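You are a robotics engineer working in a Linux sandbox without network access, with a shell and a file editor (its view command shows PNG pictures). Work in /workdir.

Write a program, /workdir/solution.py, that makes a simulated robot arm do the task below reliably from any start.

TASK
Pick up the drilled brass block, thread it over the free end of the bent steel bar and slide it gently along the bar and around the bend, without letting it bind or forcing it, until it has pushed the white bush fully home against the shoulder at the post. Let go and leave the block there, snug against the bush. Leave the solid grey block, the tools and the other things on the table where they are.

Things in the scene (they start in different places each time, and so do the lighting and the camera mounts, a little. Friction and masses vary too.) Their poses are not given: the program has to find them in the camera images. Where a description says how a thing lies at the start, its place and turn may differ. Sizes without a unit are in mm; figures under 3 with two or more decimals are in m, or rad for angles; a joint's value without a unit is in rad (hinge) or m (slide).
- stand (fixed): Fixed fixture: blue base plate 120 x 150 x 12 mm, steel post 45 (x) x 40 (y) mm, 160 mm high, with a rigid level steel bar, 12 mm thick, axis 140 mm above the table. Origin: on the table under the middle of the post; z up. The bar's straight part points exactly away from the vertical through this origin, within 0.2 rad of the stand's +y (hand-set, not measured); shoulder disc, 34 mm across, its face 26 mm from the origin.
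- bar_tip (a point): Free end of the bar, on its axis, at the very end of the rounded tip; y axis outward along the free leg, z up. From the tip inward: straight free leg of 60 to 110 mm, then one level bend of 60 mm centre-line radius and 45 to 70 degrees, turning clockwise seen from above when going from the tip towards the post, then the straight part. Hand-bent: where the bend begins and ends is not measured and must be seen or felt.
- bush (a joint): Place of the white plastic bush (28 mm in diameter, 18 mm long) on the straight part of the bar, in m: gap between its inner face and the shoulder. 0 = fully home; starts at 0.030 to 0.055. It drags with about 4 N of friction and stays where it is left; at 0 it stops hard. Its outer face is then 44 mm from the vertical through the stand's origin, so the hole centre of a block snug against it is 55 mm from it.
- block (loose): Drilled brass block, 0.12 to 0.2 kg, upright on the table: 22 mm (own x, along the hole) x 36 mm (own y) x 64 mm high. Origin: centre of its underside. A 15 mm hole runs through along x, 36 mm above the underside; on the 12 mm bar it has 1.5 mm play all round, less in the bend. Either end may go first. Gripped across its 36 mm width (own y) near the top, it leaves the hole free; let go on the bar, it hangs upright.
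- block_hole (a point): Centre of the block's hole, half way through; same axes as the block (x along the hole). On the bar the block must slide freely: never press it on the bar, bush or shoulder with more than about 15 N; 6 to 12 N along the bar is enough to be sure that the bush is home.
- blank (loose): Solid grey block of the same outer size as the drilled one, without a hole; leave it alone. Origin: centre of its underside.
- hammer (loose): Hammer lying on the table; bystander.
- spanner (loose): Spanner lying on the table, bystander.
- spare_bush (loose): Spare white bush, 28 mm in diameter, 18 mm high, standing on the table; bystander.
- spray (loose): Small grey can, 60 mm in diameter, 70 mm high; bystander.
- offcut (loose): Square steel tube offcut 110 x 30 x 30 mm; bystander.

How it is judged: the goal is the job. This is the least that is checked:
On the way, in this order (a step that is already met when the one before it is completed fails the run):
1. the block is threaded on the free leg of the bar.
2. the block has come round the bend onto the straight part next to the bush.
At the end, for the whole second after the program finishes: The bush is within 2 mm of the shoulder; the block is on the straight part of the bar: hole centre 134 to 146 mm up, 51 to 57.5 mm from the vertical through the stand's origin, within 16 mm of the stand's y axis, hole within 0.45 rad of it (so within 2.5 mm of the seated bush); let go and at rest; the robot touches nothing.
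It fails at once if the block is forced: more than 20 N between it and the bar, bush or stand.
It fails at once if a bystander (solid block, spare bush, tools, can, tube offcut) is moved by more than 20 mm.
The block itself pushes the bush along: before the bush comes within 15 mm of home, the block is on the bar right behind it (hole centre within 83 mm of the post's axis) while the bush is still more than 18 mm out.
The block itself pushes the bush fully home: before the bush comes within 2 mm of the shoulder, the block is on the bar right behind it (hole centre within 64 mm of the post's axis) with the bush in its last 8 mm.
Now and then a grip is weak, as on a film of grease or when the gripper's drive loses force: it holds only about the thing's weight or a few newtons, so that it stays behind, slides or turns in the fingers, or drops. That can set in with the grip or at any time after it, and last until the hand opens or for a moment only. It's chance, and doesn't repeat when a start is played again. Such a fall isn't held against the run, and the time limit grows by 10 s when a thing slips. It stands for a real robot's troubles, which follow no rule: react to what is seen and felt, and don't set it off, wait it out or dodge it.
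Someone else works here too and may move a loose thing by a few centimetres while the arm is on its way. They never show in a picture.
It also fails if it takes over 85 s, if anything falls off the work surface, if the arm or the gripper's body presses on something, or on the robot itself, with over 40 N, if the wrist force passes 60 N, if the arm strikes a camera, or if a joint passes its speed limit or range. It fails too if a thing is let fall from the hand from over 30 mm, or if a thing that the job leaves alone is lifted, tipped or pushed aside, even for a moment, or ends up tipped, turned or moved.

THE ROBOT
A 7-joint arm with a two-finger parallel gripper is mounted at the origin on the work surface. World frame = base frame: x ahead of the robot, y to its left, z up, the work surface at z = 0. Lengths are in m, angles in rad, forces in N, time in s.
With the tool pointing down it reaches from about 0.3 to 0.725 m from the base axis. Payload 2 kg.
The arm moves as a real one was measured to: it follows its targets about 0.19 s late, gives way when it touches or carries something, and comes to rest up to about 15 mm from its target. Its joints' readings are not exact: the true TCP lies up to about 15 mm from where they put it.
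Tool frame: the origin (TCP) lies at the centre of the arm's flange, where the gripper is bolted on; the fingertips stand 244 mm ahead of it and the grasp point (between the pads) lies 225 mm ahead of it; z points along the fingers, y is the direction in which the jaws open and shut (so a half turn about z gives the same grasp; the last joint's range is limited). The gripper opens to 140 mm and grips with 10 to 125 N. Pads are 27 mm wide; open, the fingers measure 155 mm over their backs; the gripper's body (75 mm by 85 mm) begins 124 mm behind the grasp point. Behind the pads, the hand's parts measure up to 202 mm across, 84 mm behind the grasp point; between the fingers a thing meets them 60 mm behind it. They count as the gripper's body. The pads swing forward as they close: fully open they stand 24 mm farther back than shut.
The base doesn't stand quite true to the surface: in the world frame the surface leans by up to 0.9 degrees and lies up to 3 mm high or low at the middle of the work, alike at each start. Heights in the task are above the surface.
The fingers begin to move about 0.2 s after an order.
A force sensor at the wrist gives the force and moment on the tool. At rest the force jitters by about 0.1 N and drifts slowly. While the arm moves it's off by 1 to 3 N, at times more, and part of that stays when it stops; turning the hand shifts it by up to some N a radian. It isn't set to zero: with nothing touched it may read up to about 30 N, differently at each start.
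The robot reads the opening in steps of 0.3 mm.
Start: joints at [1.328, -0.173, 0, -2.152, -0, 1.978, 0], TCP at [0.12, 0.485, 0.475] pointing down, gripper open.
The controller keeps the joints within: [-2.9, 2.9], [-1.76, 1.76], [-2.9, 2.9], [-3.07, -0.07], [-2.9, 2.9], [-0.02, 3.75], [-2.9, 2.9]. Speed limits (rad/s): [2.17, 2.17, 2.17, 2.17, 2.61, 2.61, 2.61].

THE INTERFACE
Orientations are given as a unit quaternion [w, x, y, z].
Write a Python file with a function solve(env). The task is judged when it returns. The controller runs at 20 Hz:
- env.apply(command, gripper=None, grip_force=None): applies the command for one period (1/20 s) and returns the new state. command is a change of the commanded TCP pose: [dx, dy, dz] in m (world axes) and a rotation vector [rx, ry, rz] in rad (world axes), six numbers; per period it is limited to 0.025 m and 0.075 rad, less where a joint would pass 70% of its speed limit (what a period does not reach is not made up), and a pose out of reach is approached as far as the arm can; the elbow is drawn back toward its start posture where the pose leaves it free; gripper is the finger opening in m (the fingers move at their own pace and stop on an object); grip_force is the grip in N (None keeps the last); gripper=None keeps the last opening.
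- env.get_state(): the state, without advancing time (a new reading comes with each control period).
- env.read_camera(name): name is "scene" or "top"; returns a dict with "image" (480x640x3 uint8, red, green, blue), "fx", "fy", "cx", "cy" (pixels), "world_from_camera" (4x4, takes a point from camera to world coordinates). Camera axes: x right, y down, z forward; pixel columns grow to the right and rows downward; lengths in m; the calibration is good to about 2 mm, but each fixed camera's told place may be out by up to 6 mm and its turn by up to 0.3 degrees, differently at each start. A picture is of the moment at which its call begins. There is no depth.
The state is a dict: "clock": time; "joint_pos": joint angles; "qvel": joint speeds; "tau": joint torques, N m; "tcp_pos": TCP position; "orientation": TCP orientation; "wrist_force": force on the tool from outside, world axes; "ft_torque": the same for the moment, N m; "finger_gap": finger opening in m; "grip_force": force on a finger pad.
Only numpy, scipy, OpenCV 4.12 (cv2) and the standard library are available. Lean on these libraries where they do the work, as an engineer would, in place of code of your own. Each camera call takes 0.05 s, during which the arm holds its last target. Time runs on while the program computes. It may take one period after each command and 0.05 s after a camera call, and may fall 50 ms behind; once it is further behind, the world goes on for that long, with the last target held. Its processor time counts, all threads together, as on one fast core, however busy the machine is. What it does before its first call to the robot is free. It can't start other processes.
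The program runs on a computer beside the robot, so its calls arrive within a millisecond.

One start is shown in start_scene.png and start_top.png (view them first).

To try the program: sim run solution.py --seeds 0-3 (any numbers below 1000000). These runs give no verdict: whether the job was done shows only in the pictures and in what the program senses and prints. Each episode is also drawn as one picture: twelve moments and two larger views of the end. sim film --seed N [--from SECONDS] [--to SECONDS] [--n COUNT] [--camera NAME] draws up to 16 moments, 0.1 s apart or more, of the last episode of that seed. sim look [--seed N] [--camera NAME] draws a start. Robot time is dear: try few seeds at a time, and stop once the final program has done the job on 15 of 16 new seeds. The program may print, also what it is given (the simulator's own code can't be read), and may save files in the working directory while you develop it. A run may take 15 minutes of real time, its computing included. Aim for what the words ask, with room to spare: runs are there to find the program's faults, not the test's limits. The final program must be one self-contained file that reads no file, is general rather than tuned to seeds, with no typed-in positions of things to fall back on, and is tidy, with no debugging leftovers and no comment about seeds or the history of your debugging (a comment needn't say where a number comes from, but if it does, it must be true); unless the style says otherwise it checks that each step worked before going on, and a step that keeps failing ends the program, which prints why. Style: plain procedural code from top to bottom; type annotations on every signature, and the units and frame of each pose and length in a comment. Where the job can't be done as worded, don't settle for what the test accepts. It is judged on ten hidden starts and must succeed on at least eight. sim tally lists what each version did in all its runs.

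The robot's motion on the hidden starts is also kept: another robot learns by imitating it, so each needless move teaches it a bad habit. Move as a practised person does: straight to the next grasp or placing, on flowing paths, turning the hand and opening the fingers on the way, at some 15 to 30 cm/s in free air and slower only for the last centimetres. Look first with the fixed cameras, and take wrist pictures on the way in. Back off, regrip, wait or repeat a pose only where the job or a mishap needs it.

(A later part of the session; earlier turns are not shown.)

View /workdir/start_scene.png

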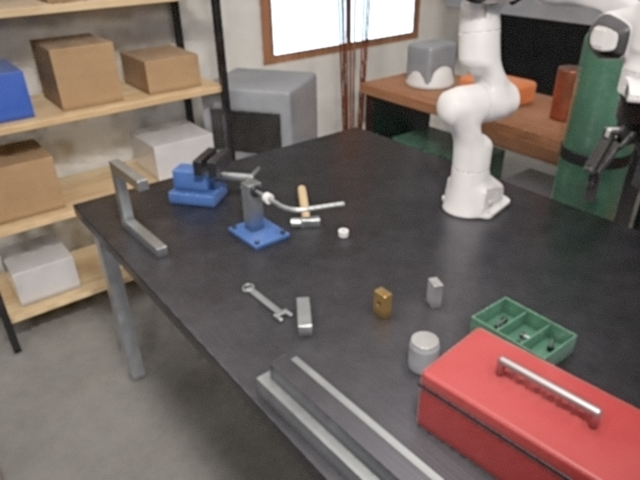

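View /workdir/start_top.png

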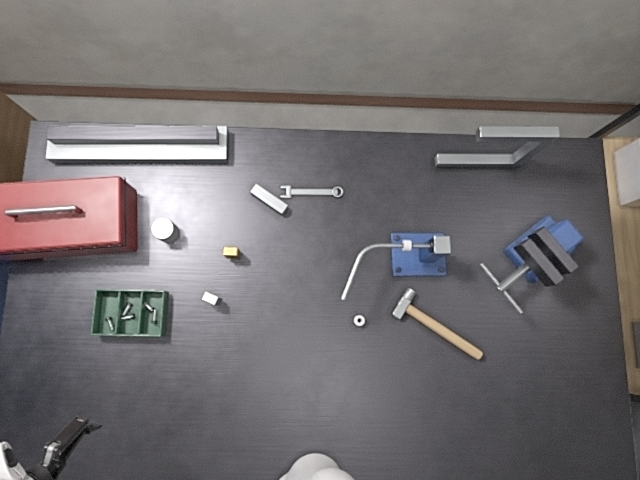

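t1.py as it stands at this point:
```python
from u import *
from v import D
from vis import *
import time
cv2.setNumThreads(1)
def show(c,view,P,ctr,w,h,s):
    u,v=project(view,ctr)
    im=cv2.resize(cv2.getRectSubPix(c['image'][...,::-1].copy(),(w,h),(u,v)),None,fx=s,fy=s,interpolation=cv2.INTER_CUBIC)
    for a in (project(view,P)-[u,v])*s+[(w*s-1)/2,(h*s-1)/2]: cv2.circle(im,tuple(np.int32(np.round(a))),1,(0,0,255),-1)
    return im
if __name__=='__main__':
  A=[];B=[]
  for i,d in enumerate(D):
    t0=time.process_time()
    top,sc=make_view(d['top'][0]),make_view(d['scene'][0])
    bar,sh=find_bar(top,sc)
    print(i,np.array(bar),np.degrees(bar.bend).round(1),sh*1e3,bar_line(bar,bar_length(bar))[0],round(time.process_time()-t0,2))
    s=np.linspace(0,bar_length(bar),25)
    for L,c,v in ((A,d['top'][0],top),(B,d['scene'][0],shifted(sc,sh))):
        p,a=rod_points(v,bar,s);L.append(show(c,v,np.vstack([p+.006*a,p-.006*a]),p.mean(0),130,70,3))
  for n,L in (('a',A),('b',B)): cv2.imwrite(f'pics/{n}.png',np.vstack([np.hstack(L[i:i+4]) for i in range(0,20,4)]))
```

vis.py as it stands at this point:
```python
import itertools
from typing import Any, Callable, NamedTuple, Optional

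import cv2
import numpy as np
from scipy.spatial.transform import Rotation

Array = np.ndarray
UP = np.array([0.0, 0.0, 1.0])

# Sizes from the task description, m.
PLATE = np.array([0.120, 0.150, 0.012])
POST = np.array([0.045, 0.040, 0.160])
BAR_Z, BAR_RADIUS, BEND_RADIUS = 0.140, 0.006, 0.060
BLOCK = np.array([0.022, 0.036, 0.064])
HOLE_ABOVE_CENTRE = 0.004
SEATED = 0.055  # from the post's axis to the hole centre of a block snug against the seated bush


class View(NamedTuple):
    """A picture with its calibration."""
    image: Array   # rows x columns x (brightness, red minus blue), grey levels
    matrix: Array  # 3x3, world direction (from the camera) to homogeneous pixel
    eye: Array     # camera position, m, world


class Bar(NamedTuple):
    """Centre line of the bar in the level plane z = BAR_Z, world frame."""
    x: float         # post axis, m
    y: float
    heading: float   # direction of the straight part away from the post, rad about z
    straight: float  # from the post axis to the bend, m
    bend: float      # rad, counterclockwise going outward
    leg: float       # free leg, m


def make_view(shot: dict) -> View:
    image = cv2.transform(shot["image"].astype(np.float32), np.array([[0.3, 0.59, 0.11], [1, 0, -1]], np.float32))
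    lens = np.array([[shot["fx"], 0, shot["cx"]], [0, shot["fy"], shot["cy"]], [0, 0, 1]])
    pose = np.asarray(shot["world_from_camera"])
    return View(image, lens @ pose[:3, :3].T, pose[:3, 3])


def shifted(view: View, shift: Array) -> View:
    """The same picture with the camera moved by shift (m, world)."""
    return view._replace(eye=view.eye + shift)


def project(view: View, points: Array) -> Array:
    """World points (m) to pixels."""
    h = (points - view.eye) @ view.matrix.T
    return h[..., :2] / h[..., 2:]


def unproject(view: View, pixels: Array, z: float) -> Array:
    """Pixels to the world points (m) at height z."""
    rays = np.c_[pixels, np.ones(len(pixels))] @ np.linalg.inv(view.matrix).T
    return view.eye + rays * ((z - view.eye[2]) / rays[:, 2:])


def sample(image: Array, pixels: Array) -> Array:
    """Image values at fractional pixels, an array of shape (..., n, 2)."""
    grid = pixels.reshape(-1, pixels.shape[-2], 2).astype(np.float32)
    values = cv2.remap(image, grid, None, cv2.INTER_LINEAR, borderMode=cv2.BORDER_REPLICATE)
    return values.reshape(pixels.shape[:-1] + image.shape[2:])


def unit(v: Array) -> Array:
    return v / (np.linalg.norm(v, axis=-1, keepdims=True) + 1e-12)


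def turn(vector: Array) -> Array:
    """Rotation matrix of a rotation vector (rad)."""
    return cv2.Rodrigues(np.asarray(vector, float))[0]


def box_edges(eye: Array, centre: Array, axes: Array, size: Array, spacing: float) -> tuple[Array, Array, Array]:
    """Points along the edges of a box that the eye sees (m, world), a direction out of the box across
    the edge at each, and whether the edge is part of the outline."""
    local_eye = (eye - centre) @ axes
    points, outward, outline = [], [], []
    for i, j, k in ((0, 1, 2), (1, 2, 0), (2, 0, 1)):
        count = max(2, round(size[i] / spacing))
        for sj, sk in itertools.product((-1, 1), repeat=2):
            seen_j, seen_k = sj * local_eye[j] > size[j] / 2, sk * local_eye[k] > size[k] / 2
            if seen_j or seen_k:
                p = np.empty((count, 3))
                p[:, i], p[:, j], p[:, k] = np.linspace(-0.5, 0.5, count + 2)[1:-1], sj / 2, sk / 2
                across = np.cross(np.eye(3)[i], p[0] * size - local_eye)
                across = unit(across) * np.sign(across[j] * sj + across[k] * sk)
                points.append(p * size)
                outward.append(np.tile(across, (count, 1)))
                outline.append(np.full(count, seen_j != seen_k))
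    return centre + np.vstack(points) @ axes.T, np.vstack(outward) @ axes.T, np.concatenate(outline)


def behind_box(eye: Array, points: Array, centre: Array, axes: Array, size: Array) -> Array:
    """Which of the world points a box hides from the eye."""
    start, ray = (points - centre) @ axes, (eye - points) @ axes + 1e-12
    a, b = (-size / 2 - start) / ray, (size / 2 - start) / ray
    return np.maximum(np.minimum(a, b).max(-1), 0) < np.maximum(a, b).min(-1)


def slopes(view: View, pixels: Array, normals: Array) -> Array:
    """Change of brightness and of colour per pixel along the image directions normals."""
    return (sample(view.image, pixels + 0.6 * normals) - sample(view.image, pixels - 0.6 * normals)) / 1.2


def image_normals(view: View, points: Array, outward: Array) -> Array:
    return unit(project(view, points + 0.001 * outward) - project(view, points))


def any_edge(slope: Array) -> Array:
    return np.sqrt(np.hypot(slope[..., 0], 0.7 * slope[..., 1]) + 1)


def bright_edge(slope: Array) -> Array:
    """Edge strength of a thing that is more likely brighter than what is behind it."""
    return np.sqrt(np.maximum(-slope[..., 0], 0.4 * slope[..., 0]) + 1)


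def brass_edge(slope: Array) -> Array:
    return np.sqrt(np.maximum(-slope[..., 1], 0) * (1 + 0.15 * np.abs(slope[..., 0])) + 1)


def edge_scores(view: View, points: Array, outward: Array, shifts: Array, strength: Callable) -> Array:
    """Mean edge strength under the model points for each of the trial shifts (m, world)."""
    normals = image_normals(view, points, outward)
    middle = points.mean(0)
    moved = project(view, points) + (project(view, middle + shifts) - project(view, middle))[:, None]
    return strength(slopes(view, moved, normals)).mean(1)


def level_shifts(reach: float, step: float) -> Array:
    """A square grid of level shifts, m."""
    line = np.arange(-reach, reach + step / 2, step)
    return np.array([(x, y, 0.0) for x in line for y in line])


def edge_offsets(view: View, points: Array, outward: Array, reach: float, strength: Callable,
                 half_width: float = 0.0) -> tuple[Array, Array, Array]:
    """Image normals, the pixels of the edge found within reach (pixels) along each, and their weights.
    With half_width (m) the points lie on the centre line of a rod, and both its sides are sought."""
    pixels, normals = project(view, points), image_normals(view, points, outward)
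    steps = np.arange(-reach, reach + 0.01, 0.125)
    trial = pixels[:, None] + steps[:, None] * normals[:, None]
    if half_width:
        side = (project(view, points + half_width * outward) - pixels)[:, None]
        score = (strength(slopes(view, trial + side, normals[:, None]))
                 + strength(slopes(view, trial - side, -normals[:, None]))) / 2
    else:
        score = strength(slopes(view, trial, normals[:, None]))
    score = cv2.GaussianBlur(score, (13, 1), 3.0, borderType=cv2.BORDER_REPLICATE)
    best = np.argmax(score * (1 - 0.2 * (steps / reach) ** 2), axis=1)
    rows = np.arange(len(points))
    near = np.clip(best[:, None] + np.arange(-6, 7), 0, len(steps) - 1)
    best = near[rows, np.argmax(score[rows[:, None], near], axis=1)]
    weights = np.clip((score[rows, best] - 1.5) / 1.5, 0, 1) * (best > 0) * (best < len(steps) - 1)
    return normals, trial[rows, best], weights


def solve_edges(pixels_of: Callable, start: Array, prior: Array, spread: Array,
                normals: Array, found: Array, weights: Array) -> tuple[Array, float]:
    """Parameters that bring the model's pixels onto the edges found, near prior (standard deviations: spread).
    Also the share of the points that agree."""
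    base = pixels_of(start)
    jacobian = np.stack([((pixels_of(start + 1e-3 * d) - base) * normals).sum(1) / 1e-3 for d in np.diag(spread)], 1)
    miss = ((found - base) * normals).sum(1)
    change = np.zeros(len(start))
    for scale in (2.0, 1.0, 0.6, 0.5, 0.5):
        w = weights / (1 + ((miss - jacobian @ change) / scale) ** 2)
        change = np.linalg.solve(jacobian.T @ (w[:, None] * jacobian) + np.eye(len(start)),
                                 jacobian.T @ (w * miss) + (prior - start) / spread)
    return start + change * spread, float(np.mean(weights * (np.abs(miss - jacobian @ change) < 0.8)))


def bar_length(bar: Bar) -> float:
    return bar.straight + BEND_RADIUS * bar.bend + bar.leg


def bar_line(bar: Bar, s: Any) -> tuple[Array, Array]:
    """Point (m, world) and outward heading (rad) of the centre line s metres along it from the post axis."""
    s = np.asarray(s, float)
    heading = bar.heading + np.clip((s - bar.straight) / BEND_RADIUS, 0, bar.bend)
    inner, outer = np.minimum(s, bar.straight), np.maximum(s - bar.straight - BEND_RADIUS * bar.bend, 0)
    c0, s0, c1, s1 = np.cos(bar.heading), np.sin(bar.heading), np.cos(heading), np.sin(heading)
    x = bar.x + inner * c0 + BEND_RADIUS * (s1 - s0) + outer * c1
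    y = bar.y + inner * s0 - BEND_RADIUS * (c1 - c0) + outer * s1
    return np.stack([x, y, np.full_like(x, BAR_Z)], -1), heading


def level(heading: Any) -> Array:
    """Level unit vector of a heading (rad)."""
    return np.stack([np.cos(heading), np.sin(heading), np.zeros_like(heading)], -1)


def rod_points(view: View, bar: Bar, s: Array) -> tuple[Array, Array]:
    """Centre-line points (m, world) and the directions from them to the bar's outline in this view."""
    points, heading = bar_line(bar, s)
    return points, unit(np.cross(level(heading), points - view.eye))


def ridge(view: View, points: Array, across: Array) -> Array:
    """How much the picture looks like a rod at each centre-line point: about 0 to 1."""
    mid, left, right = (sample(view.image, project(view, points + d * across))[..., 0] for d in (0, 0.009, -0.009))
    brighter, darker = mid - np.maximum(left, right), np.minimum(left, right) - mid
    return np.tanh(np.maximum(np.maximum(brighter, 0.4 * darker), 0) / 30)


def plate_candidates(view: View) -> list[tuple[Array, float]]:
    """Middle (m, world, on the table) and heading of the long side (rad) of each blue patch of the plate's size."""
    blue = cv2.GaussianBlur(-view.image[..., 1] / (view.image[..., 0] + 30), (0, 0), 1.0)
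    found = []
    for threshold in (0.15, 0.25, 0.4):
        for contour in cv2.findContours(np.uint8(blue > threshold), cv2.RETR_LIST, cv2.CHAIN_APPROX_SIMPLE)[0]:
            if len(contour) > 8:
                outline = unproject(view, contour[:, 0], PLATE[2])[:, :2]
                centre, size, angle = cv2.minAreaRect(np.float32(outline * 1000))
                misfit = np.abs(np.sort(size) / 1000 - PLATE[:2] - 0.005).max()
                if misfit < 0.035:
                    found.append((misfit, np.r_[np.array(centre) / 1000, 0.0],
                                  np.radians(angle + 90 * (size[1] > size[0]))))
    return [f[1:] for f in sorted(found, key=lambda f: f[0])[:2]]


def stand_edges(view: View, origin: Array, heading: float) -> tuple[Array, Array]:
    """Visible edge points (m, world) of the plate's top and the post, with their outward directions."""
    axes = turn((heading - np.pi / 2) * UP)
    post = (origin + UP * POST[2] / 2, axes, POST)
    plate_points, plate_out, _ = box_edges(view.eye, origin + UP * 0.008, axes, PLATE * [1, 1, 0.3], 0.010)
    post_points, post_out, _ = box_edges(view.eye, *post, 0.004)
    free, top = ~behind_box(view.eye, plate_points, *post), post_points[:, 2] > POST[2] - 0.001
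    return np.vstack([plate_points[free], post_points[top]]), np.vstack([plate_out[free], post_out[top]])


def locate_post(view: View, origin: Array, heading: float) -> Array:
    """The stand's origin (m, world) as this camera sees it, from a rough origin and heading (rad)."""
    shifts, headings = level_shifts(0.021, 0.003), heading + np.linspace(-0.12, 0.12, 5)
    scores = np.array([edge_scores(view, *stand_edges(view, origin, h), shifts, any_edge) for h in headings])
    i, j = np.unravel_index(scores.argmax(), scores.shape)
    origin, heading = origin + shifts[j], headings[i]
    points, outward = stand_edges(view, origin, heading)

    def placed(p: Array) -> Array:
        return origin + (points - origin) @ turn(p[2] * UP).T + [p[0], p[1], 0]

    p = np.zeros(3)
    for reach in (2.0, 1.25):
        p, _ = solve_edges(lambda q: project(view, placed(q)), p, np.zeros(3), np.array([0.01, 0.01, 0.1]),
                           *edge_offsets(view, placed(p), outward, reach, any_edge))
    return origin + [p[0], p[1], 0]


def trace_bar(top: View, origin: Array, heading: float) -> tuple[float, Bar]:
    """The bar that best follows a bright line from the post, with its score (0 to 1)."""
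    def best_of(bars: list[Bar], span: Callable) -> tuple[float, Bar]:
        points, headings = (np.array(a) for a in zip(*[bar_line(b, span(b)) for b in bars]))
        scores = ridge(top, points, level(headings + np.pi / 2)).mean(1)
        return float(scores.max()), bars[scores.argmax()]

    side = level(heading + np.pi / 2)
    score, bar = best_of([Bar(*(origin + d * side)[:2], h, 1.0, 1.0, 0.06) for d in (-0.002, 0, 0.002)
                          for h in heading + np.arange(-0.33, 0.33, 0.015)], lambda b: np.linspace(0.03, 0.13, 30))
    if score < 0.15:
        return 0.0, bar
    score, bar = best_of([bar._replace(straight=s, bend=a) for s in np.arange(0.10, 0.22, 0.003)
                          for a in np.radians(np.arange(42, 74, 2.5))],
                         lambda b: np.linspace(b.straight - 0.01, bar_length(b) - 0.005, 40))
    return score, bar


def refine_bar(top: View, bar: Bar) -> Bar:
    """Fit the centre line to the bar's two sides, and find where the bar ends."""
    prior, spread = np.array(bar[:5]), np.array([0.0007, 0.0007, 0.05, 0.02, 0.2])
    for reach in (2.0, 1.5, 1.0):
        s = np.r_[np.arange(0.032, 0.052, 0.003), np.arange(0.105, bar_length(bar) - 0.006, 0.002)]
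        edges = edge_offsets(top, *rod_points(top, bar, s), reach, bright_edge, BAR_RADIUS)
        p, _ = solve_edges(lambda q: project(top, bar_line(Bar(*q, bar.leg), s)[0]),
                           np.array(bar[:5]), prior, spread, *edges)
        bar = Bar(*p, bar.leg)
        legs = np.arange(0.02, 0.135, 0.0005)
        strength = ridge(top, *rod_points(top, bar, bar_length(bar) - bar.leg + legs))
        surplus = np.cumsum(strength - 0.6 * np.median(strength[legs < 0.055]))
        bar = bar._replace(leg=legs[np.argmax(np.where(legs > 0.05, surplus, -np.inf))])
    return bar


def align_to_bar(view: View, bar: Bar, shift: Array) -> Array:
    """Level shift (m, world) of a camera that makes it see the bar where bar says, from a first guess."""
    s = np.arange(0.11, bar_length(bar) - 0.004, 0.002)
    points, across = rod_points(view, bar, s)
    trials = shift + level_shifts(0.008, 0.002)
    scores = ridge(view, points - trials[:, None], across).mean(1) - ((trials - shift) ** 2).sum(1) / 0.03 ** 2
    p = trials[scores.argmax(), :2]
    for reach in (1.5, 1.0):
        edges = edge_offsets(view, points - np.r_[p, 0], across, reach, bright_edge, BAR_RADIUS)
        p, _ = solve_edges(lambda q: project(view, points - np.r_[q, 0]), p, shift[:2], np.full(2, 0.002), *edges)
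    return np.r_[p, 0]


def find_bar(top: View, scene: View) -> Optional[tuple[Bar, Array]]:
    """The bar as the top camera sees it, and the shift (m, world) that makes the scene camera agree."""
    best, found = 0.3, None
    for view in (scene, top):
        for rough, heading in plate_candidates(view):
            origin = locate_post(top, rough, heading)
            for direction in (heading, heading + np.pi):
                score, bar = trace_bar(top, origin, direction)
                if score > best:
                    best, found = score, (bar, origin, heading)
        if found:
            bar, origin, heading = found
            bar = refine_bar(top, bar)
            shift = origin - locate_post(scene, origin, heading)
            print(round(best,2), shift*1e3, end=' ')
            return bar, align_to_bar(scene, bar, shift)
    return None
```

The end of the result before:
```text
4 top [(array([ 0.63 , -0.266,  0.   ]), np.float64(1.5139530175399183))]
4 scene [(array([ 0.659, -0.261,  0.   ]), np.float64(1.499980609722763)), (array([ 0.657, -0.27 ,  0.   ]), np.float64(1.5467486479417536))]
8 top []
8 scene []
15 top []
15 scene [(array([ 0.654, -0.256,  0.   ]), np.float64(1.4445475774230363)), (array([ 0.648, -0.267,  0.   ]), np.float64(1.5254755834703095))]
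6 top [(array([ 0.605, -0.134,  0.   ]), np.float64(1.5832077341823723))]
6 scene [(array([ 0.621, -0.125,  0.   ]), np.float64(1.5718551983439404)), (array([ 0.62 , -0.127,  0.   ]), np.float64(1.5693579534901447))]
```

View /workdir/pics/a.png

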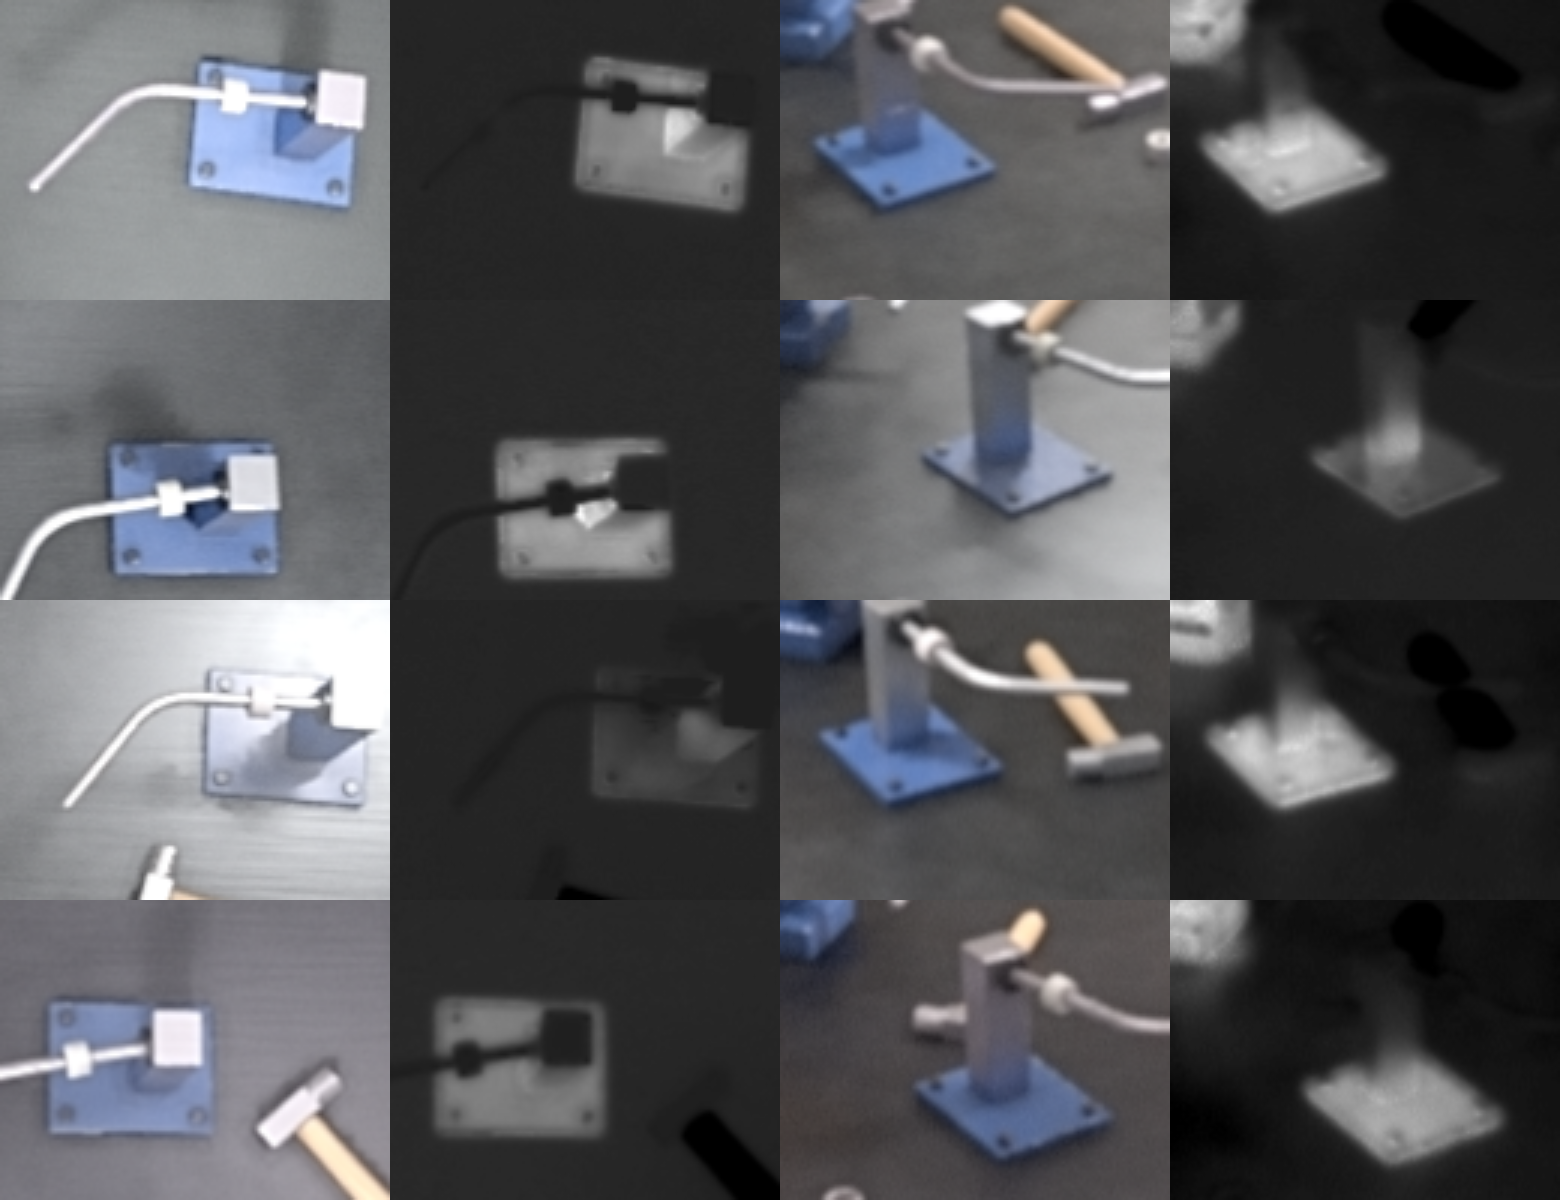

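```bash
cd /workdir; python3 - <<'E'
s=open('vis.py').read()
s=s.replace('''    found = []
    for threshold in (0.15, 0.25, 0.4):''','''    blue = cv2.morphologyEx(blue, cv2.MORPH_CLOSE, np.ones((9, 9), np.uint8))
    found = []
    for threshold in (0.08, 0.15, 0.25, 0.4):''')
s=s.replace('''    """Middle (m, world, on the table) and heading of the long side (rad) of each blue patch of the plate's size."""''','''    """Middle (m, world, on the table) and heading of the long side (rad) of the blue patches most like the plate."""''')
s=s.replace('''def locate_post(view: View, origin: Array, heading: float) -> Array:
    """The stand's origin (m, world) as this camera sees it, from a rough origin and heading (rad)."""
    shifts, headings = level_shifts(0.021, 0.003), heading + np.linspace(-0.12, 0.12, 5)''','''def locate_stand(view: View, origin: Array, heading: float) -> tuple[float, Array, float]:
    """Edge score, origin (m, world) and heading (rad) of the stand as this camera sees it, from rough values."""
    shifts, headings = level_shifts(0.024, 0.003), heading + np.linspace(-0.12, 0.12, 5)''')
s=s.replace("    return origin + [p[0], p[1], 0]\n","    return float(scores.max()), origin + [p[0], p[1], 0], heading + p[2]\n")
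i=s.index("    best, found = 0.3, None")
s=s[:i]+'''    stands = [locate_stand(top, *rough) for rough in plate_candidates(top) + plate_candidates(scene)]
    for _, origin, heading in sorted(stands, key=lambda stand: -stand[0]):
        score, bar = max(trace_bar(top, origin, direction) for direction in (heading, heading + np.pi))
        if score > 0.4:
            bar = refine_bar(top, bar)
            shift=origin - locate_stand(scene, origin, heading)[1]
            print(np.array([s[0] for s in stands]),round(heading,2),shift*1e3,end=' ')
            return bar, align_to_bar(scene, bar, shift)
    return None
'''
open('vis.py','w').write(s)
E
python3 t1.py
```

View /workdir/pics/a.png

View /workdir/pics/b.png

```text
[5.175 5.156 4.237 4.137] 1.52 [ 12.894 -17.89    0.   ] 0 [ 0.643 -0.25   1.653  0.159  1.095  0.091] 62.7 [ 14.569 -13.979   0.   ] [ 0.51  -0.006  0.14 ] 0.13
[5.143 5.151 4.219 4.155] 1.61 [-10.934 -22.162   0.   ] 1 [ 0.657 -0.228  1.538  0.144  0.962  0.099] 55.1 [-11.453 -22.031   0.   ] [0.559 0.025 0.14 ] 0.11
[5.04  4.928 4.003 4.524] 1.53 [  1.64  -27.412   0.   ] 2 [ 0.559 -0.174  1.578  0.154  0.803  0.07 ] 46.0 [  3.374 -27.193   0.   ] [0.489 0.07  0.14 ] 0.11
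[5.42  5.083 4.921 4.288] 1.59 [ -2.867 -30.859   0.   ] 3 [ 0.691 -0.186  1.395  0.142  0.877  0.084] 50.2 [ -1.629 -30.464   0.   ] [0.649 0.067 0.14 ] 0.11
[5.447 5.594 5.048 5.374] 1.52 [ -4.7   -13.068   0.   ] 4 [ 0.65  -0.288  1.581  0.14   0.842  0.1  ] 48.3 [ -0.884 -13.401   0.   ] [ 0.553 -0.038  0.14 ] 0.11
[4.925 4.899 4.939 5.049] 1.55 [ -1.908 -14.667   0.   ] 5 [ 0.668 -0.12   1.364  0.141  0.795  0.081] 45.5 [ -0.65  -14.424   0.   ] [0.644 0.131 0.14 ] 0.11
[4.809 4.93  4.031 4.303] 1.58 [-6.321 -9.499  0.   ] 6 [ 0.61  -0.155  1.774  0.151  0.922  0.093] 52.8 [-1.718 -8.272  0.   ] [0.463 0.074 0.14 ] 0.11
[5.347 5.379 4.664 4.641] 1.55 [ 3.346 -9.367  0.   ] 7 [ 0.679 -0.104  1.457  0.152  1.162  0.06 ] 66.6 [ 9.232 -2.39   0.   ] [0.615 0.136 0.14 ] 0.11
[5.424 5.024] 1.6 [  0.328 -17.042   0.   ] 8 [ 0.57  -0.215  1.734  0.139  0.965  0.082] 55.3 [  0.172 -16.443   0.   ] [0.44  0.002 0.14 ] 0.08
[5.181 4.999 4.779 4.766] 1.61 [  5.958 -19.513   0.   ] 9 [ 0.619 -0.198  1.702  0.159  1.175  0.102] 67.3 [  9.15 -19.12   0.  ] [0.457 0.036 0.14 ] 0.11
[5.011 5.063 4.231 2.996] 1.54 [ -2.987 -19.515   0.   ] 10 [ 0.672 -0.211  1.539  0.135  1.151  0.093] 66.0 [ -0.907 -19.423   0.   ] [0.56 0.02 0.14] 0.12
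[5.346 5.407 5.266 4.851] 1.53 [ -4.91  -10.446   0.   ] 11 [ 0.539 -0.283  1.392  0.157  0.829  0.063] 47.5 [ -2.91  -11.117   0.   ] [ 0.517 -0.031  0.14 ] 0.12
[4.942 5.431 3.891 4.024] 1.52 [ -1.82  -17.845   0.   ] 12 [ 0.617 -0.26   1.467  0.135  0.834  0.093] 47.8 [ -0.931 -18.847   0.   ] [ 0.554 -0.011  0.14 ] 0.11
[4.728 4.779 4.062 4.193] 1.55 [  9.993 -16.722   0.   ] 13 [ 0.68  -0.131  1.373  0.159  0.792  0.091] 45.4 [ 11.747 -16.584   0.   ] [0.651 0.146 0.14 ] 0.11
[4.823 4.919 4.367 4.243] 1.63 [-11.058 -25.719   0.   ] 14 [ 0.619 -0.315  1.652  0.137  0.918  0.051] 52.6 [ -9.311 -25.393   0.   ] [ 0.539 -0.106  0.14 ] 0.11
[4.836 3.769 3.945] 1.57 [-2.648 -7.8    0.   ] 15 [ 0.644 -0.283  1.521  0.105  0.966  0.099] 55.3 [-0.604 -7.152  0.   ] [ 0.547 -0.067  0.14 ] 0.12
[5.253 5.561 4.187] 1.56 [ -8.611 -29.139   0.   ] 16 [ 0.634 -0.263  1.6    0.129  1.166  0.103] 66.8 [ -5.627 -20.46    0.   ] [ 0.496 -0.043  0.14 ] 0.1
[5.042 4.706 4.083 4.297] 1.57 [-13.59  -14.257   0.   ] 17 [ 0.56  -0.269  1.42   0.14   1.078  0.082] 61.8 [-11.531 -14.63    0.   ] [ 0.492 -0.025  0.14 ] 0.11
[5.233 5.394 4.531 4.183] 1.53 [ -2.582 -29.349   0.   ] 18 [ 0.602 -0.301  1.727  0.146  1.026  0.092] 58.8 [ -0.185 -31.573   0.   ] [ 0.458 -0.076  0.14 ] 0.11
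[4.692 4.724 4.345 4.926] 1.51 [ 9.476 -8.819  0.   ] 19 [ 0.576 -0.283  1.429  0.146  1.039  0.102] 59.5 [12.196 -9.694  0.   ] [ 0.495 -0.02   0.14 ] 0.12
```

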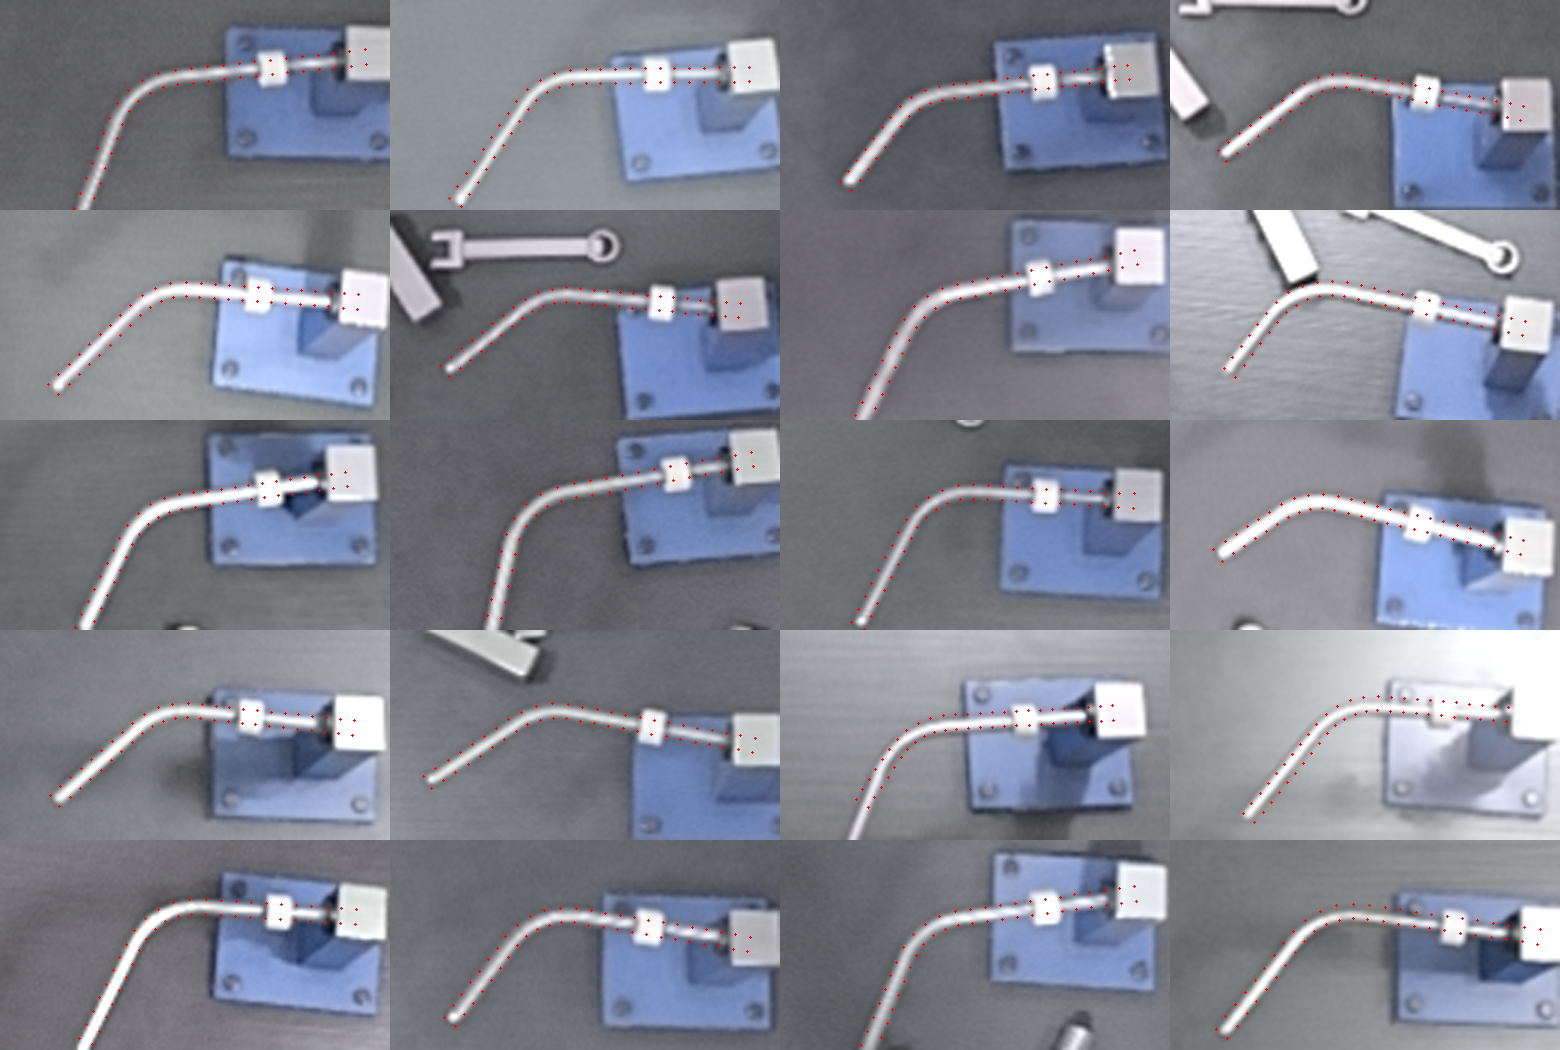

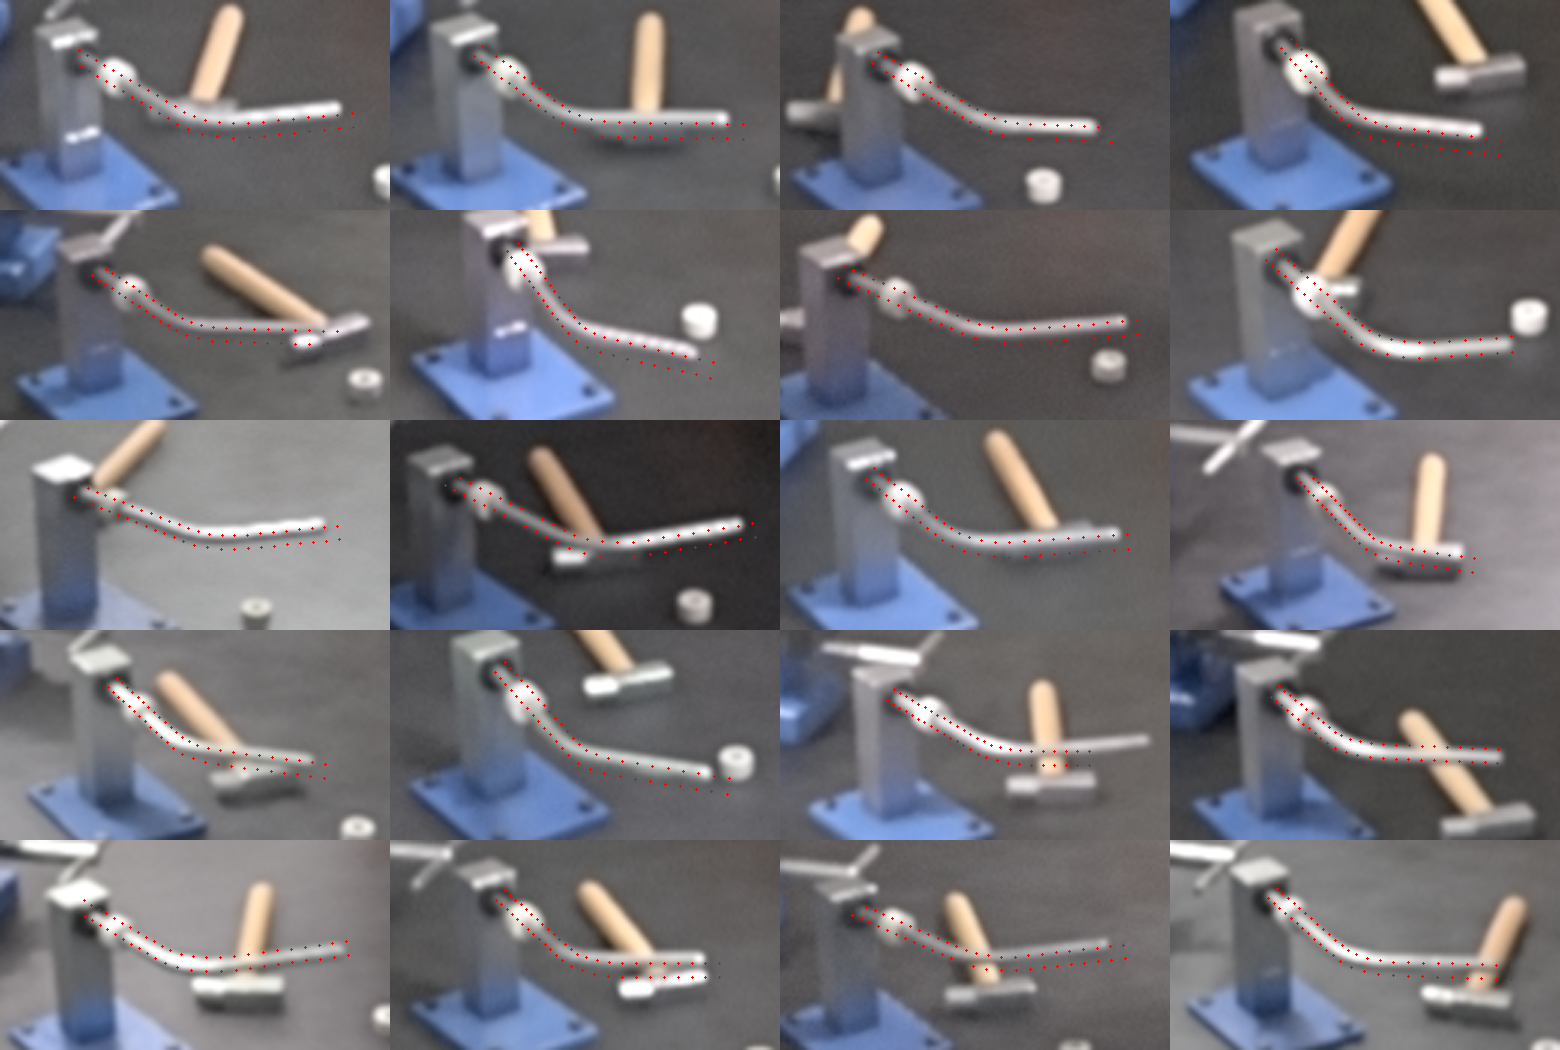

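```bash
cd /workdir; python3 - <<'E'
s=open('vis.py').read()
s=s.replace("POST = np","PLATE_AHEAD = 0.020  # the plate's middle lies this far from the post's axis, towards the bar (seen in pictures)\nPOST = np")
s=s.replace("box_edges(view.eye, origin + UP * 0.008, axes, PLATE * [1, 1, 0.3], 0.010)","box_edges(view.eye, origin + axes @ [0, PLATE_AHEAD, 0.008], axes,\n                                           PLATE * [1, 1, 0.3], 0.010)")
s=s.replace("level_shifts(0.024, 0.003), heading + np.linspace(-0.12, 0.12, 5)","level_shifts(0.021, 0.003), heading + np.linspace(-0.1, 0.1, 5)")
s=s.replace('''    stands = [locate_stand(top, *rough) for rough in plate_candidates(top) + plate_candidates(scene)]
''','''    stands = [locate_stand(top, middle - PLATE_AHEAD * level(heading), heading)
              for middle, side in plate_candidates(top) + plate_candidates(scene) for heading in (side, side + np.pi)]
''')
s=s.replace("max(trace_bar(top, origin, direction) for direction in (heading, heading + np.pi))","trace_bar(top, origin, heading)")
s=s.replace("key=lambda f: f[0])[:2]]","key=lambda f: f[0])[:1]]")
open('vis.py','w').write(s)
E
sed -i 's/130,70,3/130,90,3/' t1.py; python3 t1.py
```

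View /workdir/pics/a.png

View /workdir/pics/b.png

```text
[5.608 4.404 5.561 4.407] 1.52 [13.543  3.06   0.   ] 0 [ 0.639 -0.248  1.627  0.156  1.119  0.091] 64.1 [18.94  10.001  0.   ] [ 0.51  -0.006  0.14 ] 0.11
[5.821 4.58  5.547 4.441] 1.63 [-11.313  -6.574   0.   ] 1 [ 0.657 -0.228  1.539  0.144  0.965  0.099] 55.3 [-10.317  -1.95    0.   ] [0.559 0.025 0.14 ] 0.1
[6.324 5.477 3.985 3.618] 1.53 [  2.507 -16.857   0.   ] 2 [ 0.557 -0.172  1.566  0.151  0.814  0.07 ] 46.6 [  3.79  -12.205   0.   ] [0.489 0.071 0.14 ] 0.1
[6.617 5.136 6.22  4.767] 1.59 [ -3.11  -11.815   0.   ] 3 [ 0.691 -0.186  1.395  0.142  0.876  0.084] 50.2 [ -0.885 -11.682   0.   ] [0.649 0.067 0.14 ] 0.1
[6.545 5.246 6.681 5.111] 1.53 [-3.281  4.182  0.   ] 4 [ 0.648 -0.288  1.566  0.139  0.856  0.1  ] 49.0 [1.518 8.618 0.   ] [ 0.553 -0.038  0.14 ] 0.1
[6.484 5.139 6.162 4.909] 1.55 [-3.152  8.897  0.   ] 5 [ 0.668 -0.119  1.364  0.141  0.798  0.081] 45.7 [ 2.352 12.56   0.   ] [0.644 0.131 0.14 ] 0.1
[5.494 4.252 5.33  4.409] 1.58 [-5.685  1.071  0.   ] 6 [ 0.61  -0.155  1.774  0.151  0.923  0.092] 52.9 [-3.651  6.045  0.   ] [0.464 0.074 0.14 ] 0.1
[6.401 4.931 6.567 4.798] 1.54 [ 3.428 -2.968  0.   ] 7 [ 0.679 -0.104  1.457  0.152  1.163  0.06 ] 66.6 [ 9.006 -1.117  0.   ] [0.615 0.136 0.14 ] 0.1
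[6.398 5.121] 1.6 [-0.292  0.806  0.   ] 8 [ 0.57  -0.215  1.735  0.139  0.964  0.082] 55.2 [5.456 6.279 0.   ] [0.44  0.002 0.14 ] 0.08
[5.891 4.969 5.316 4.78 ] 1.61 [  6.25  -10.972   0.   ] 9 [ 0.619 -0.197  1.702  0.158  1.175  0.102] 67.3 [ 8.257 -4.186  0.   ] [0.457 0.036 0.14 ] 0.09
[5.739 4.568 4.854 4.451] 1.54 [-2.292 -8.499  0.   ] 10 [ 0.672 -0.21   1.539  0.134  1.151  0.093] 65.9 [-0.385 -2.883  0.   ] [0.56 0.02 0.14] 0.09
[6.455 5.226 6.469 5.234] 1.53 [-3.58  5.03  0.  ] 11 [ 0.535 -0.283  1.366  0.156  0.851  0.064] 48.8 [0.71  7.333 0.   ] [ 0.518 -0.031  0.14 ] 0.1
[5.721 4.259 5.59  4.304] 1.53 [-1.396 -1.454  0.   ] 12 [ 0.618 -0.259  1.473  0.134  0.828  0.093] 47.5 [1.22  1.802 0.   ] [ 0.554 -0.01   0.14 ] 0.09
[5.612 4.391 5.556 4.354] 1.54 [9.942 1.368 0.   ] 13 [ 0.68  -0.131  1.372  0.158  0.794  0.091] 45.5 [12.947  6.101  0.   ] [0.651 0.145 0.14 ] 0.09
[5.921 4.405 5.615 4.2  ] 1.62 [-13.927  -9.488   0.   ] 14 [ 0.62  -0.316  1.657  0.146  1.163  0.097] 66.6 [-5.807 -4.106  0.   ] [ 0.475 -0.088  0.14 ] 0.09
[4.392 4.455 4.415 4.004] 1.57 [-1.932 -9.295  0.   ] 15 [ 0.639 -0.298  1.486  0.116  0.826  0.052] 47.3 [ 1.626 -9.495  0.   ] [ 0.599 -0.098  0.14 ] 0.11
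[6.516 5.328 4.834 4.181] 1.56 [ -8.246 -25.173   0.   ] 16 [ 0.634 -0.263  1.599  0.129  1.167  0.103] 66.9 [ -6.035 -18.565   0.   ] [ 0.496 -0.043  0.14 ] 0.09
[5.872 4.438 5.281 4.106] 1.57 [-13.581   5.636   0.   ] 17 [ 0.56  -0.269  1.42   0.139  1.08   0.082] 61.9 [-8.828  8.108  0.   ] [ 0.492 -0.025  0.14 ] 0.09
[6.234 4.816 5.759 4.79 ] 1.53 [ -1.416 -10.299   0.   ] 18 [ 0.602 -0.301  1.728  0.146  1.026  0.092] 58.8 [-1.63  -8.556  0.   ] [ 0.458 -0.076  0.14 ] 0.09
[5.637 4.172 5.487 4.052] 1.55 [9.954 7.913 0.   ] 19 [ 0.574 -0.283  1.415  0.145  1.054  0.102] 60.4 [15.161 11.239  0.   ] [ 0.495 -0.02   0.14 ] 0.09
```

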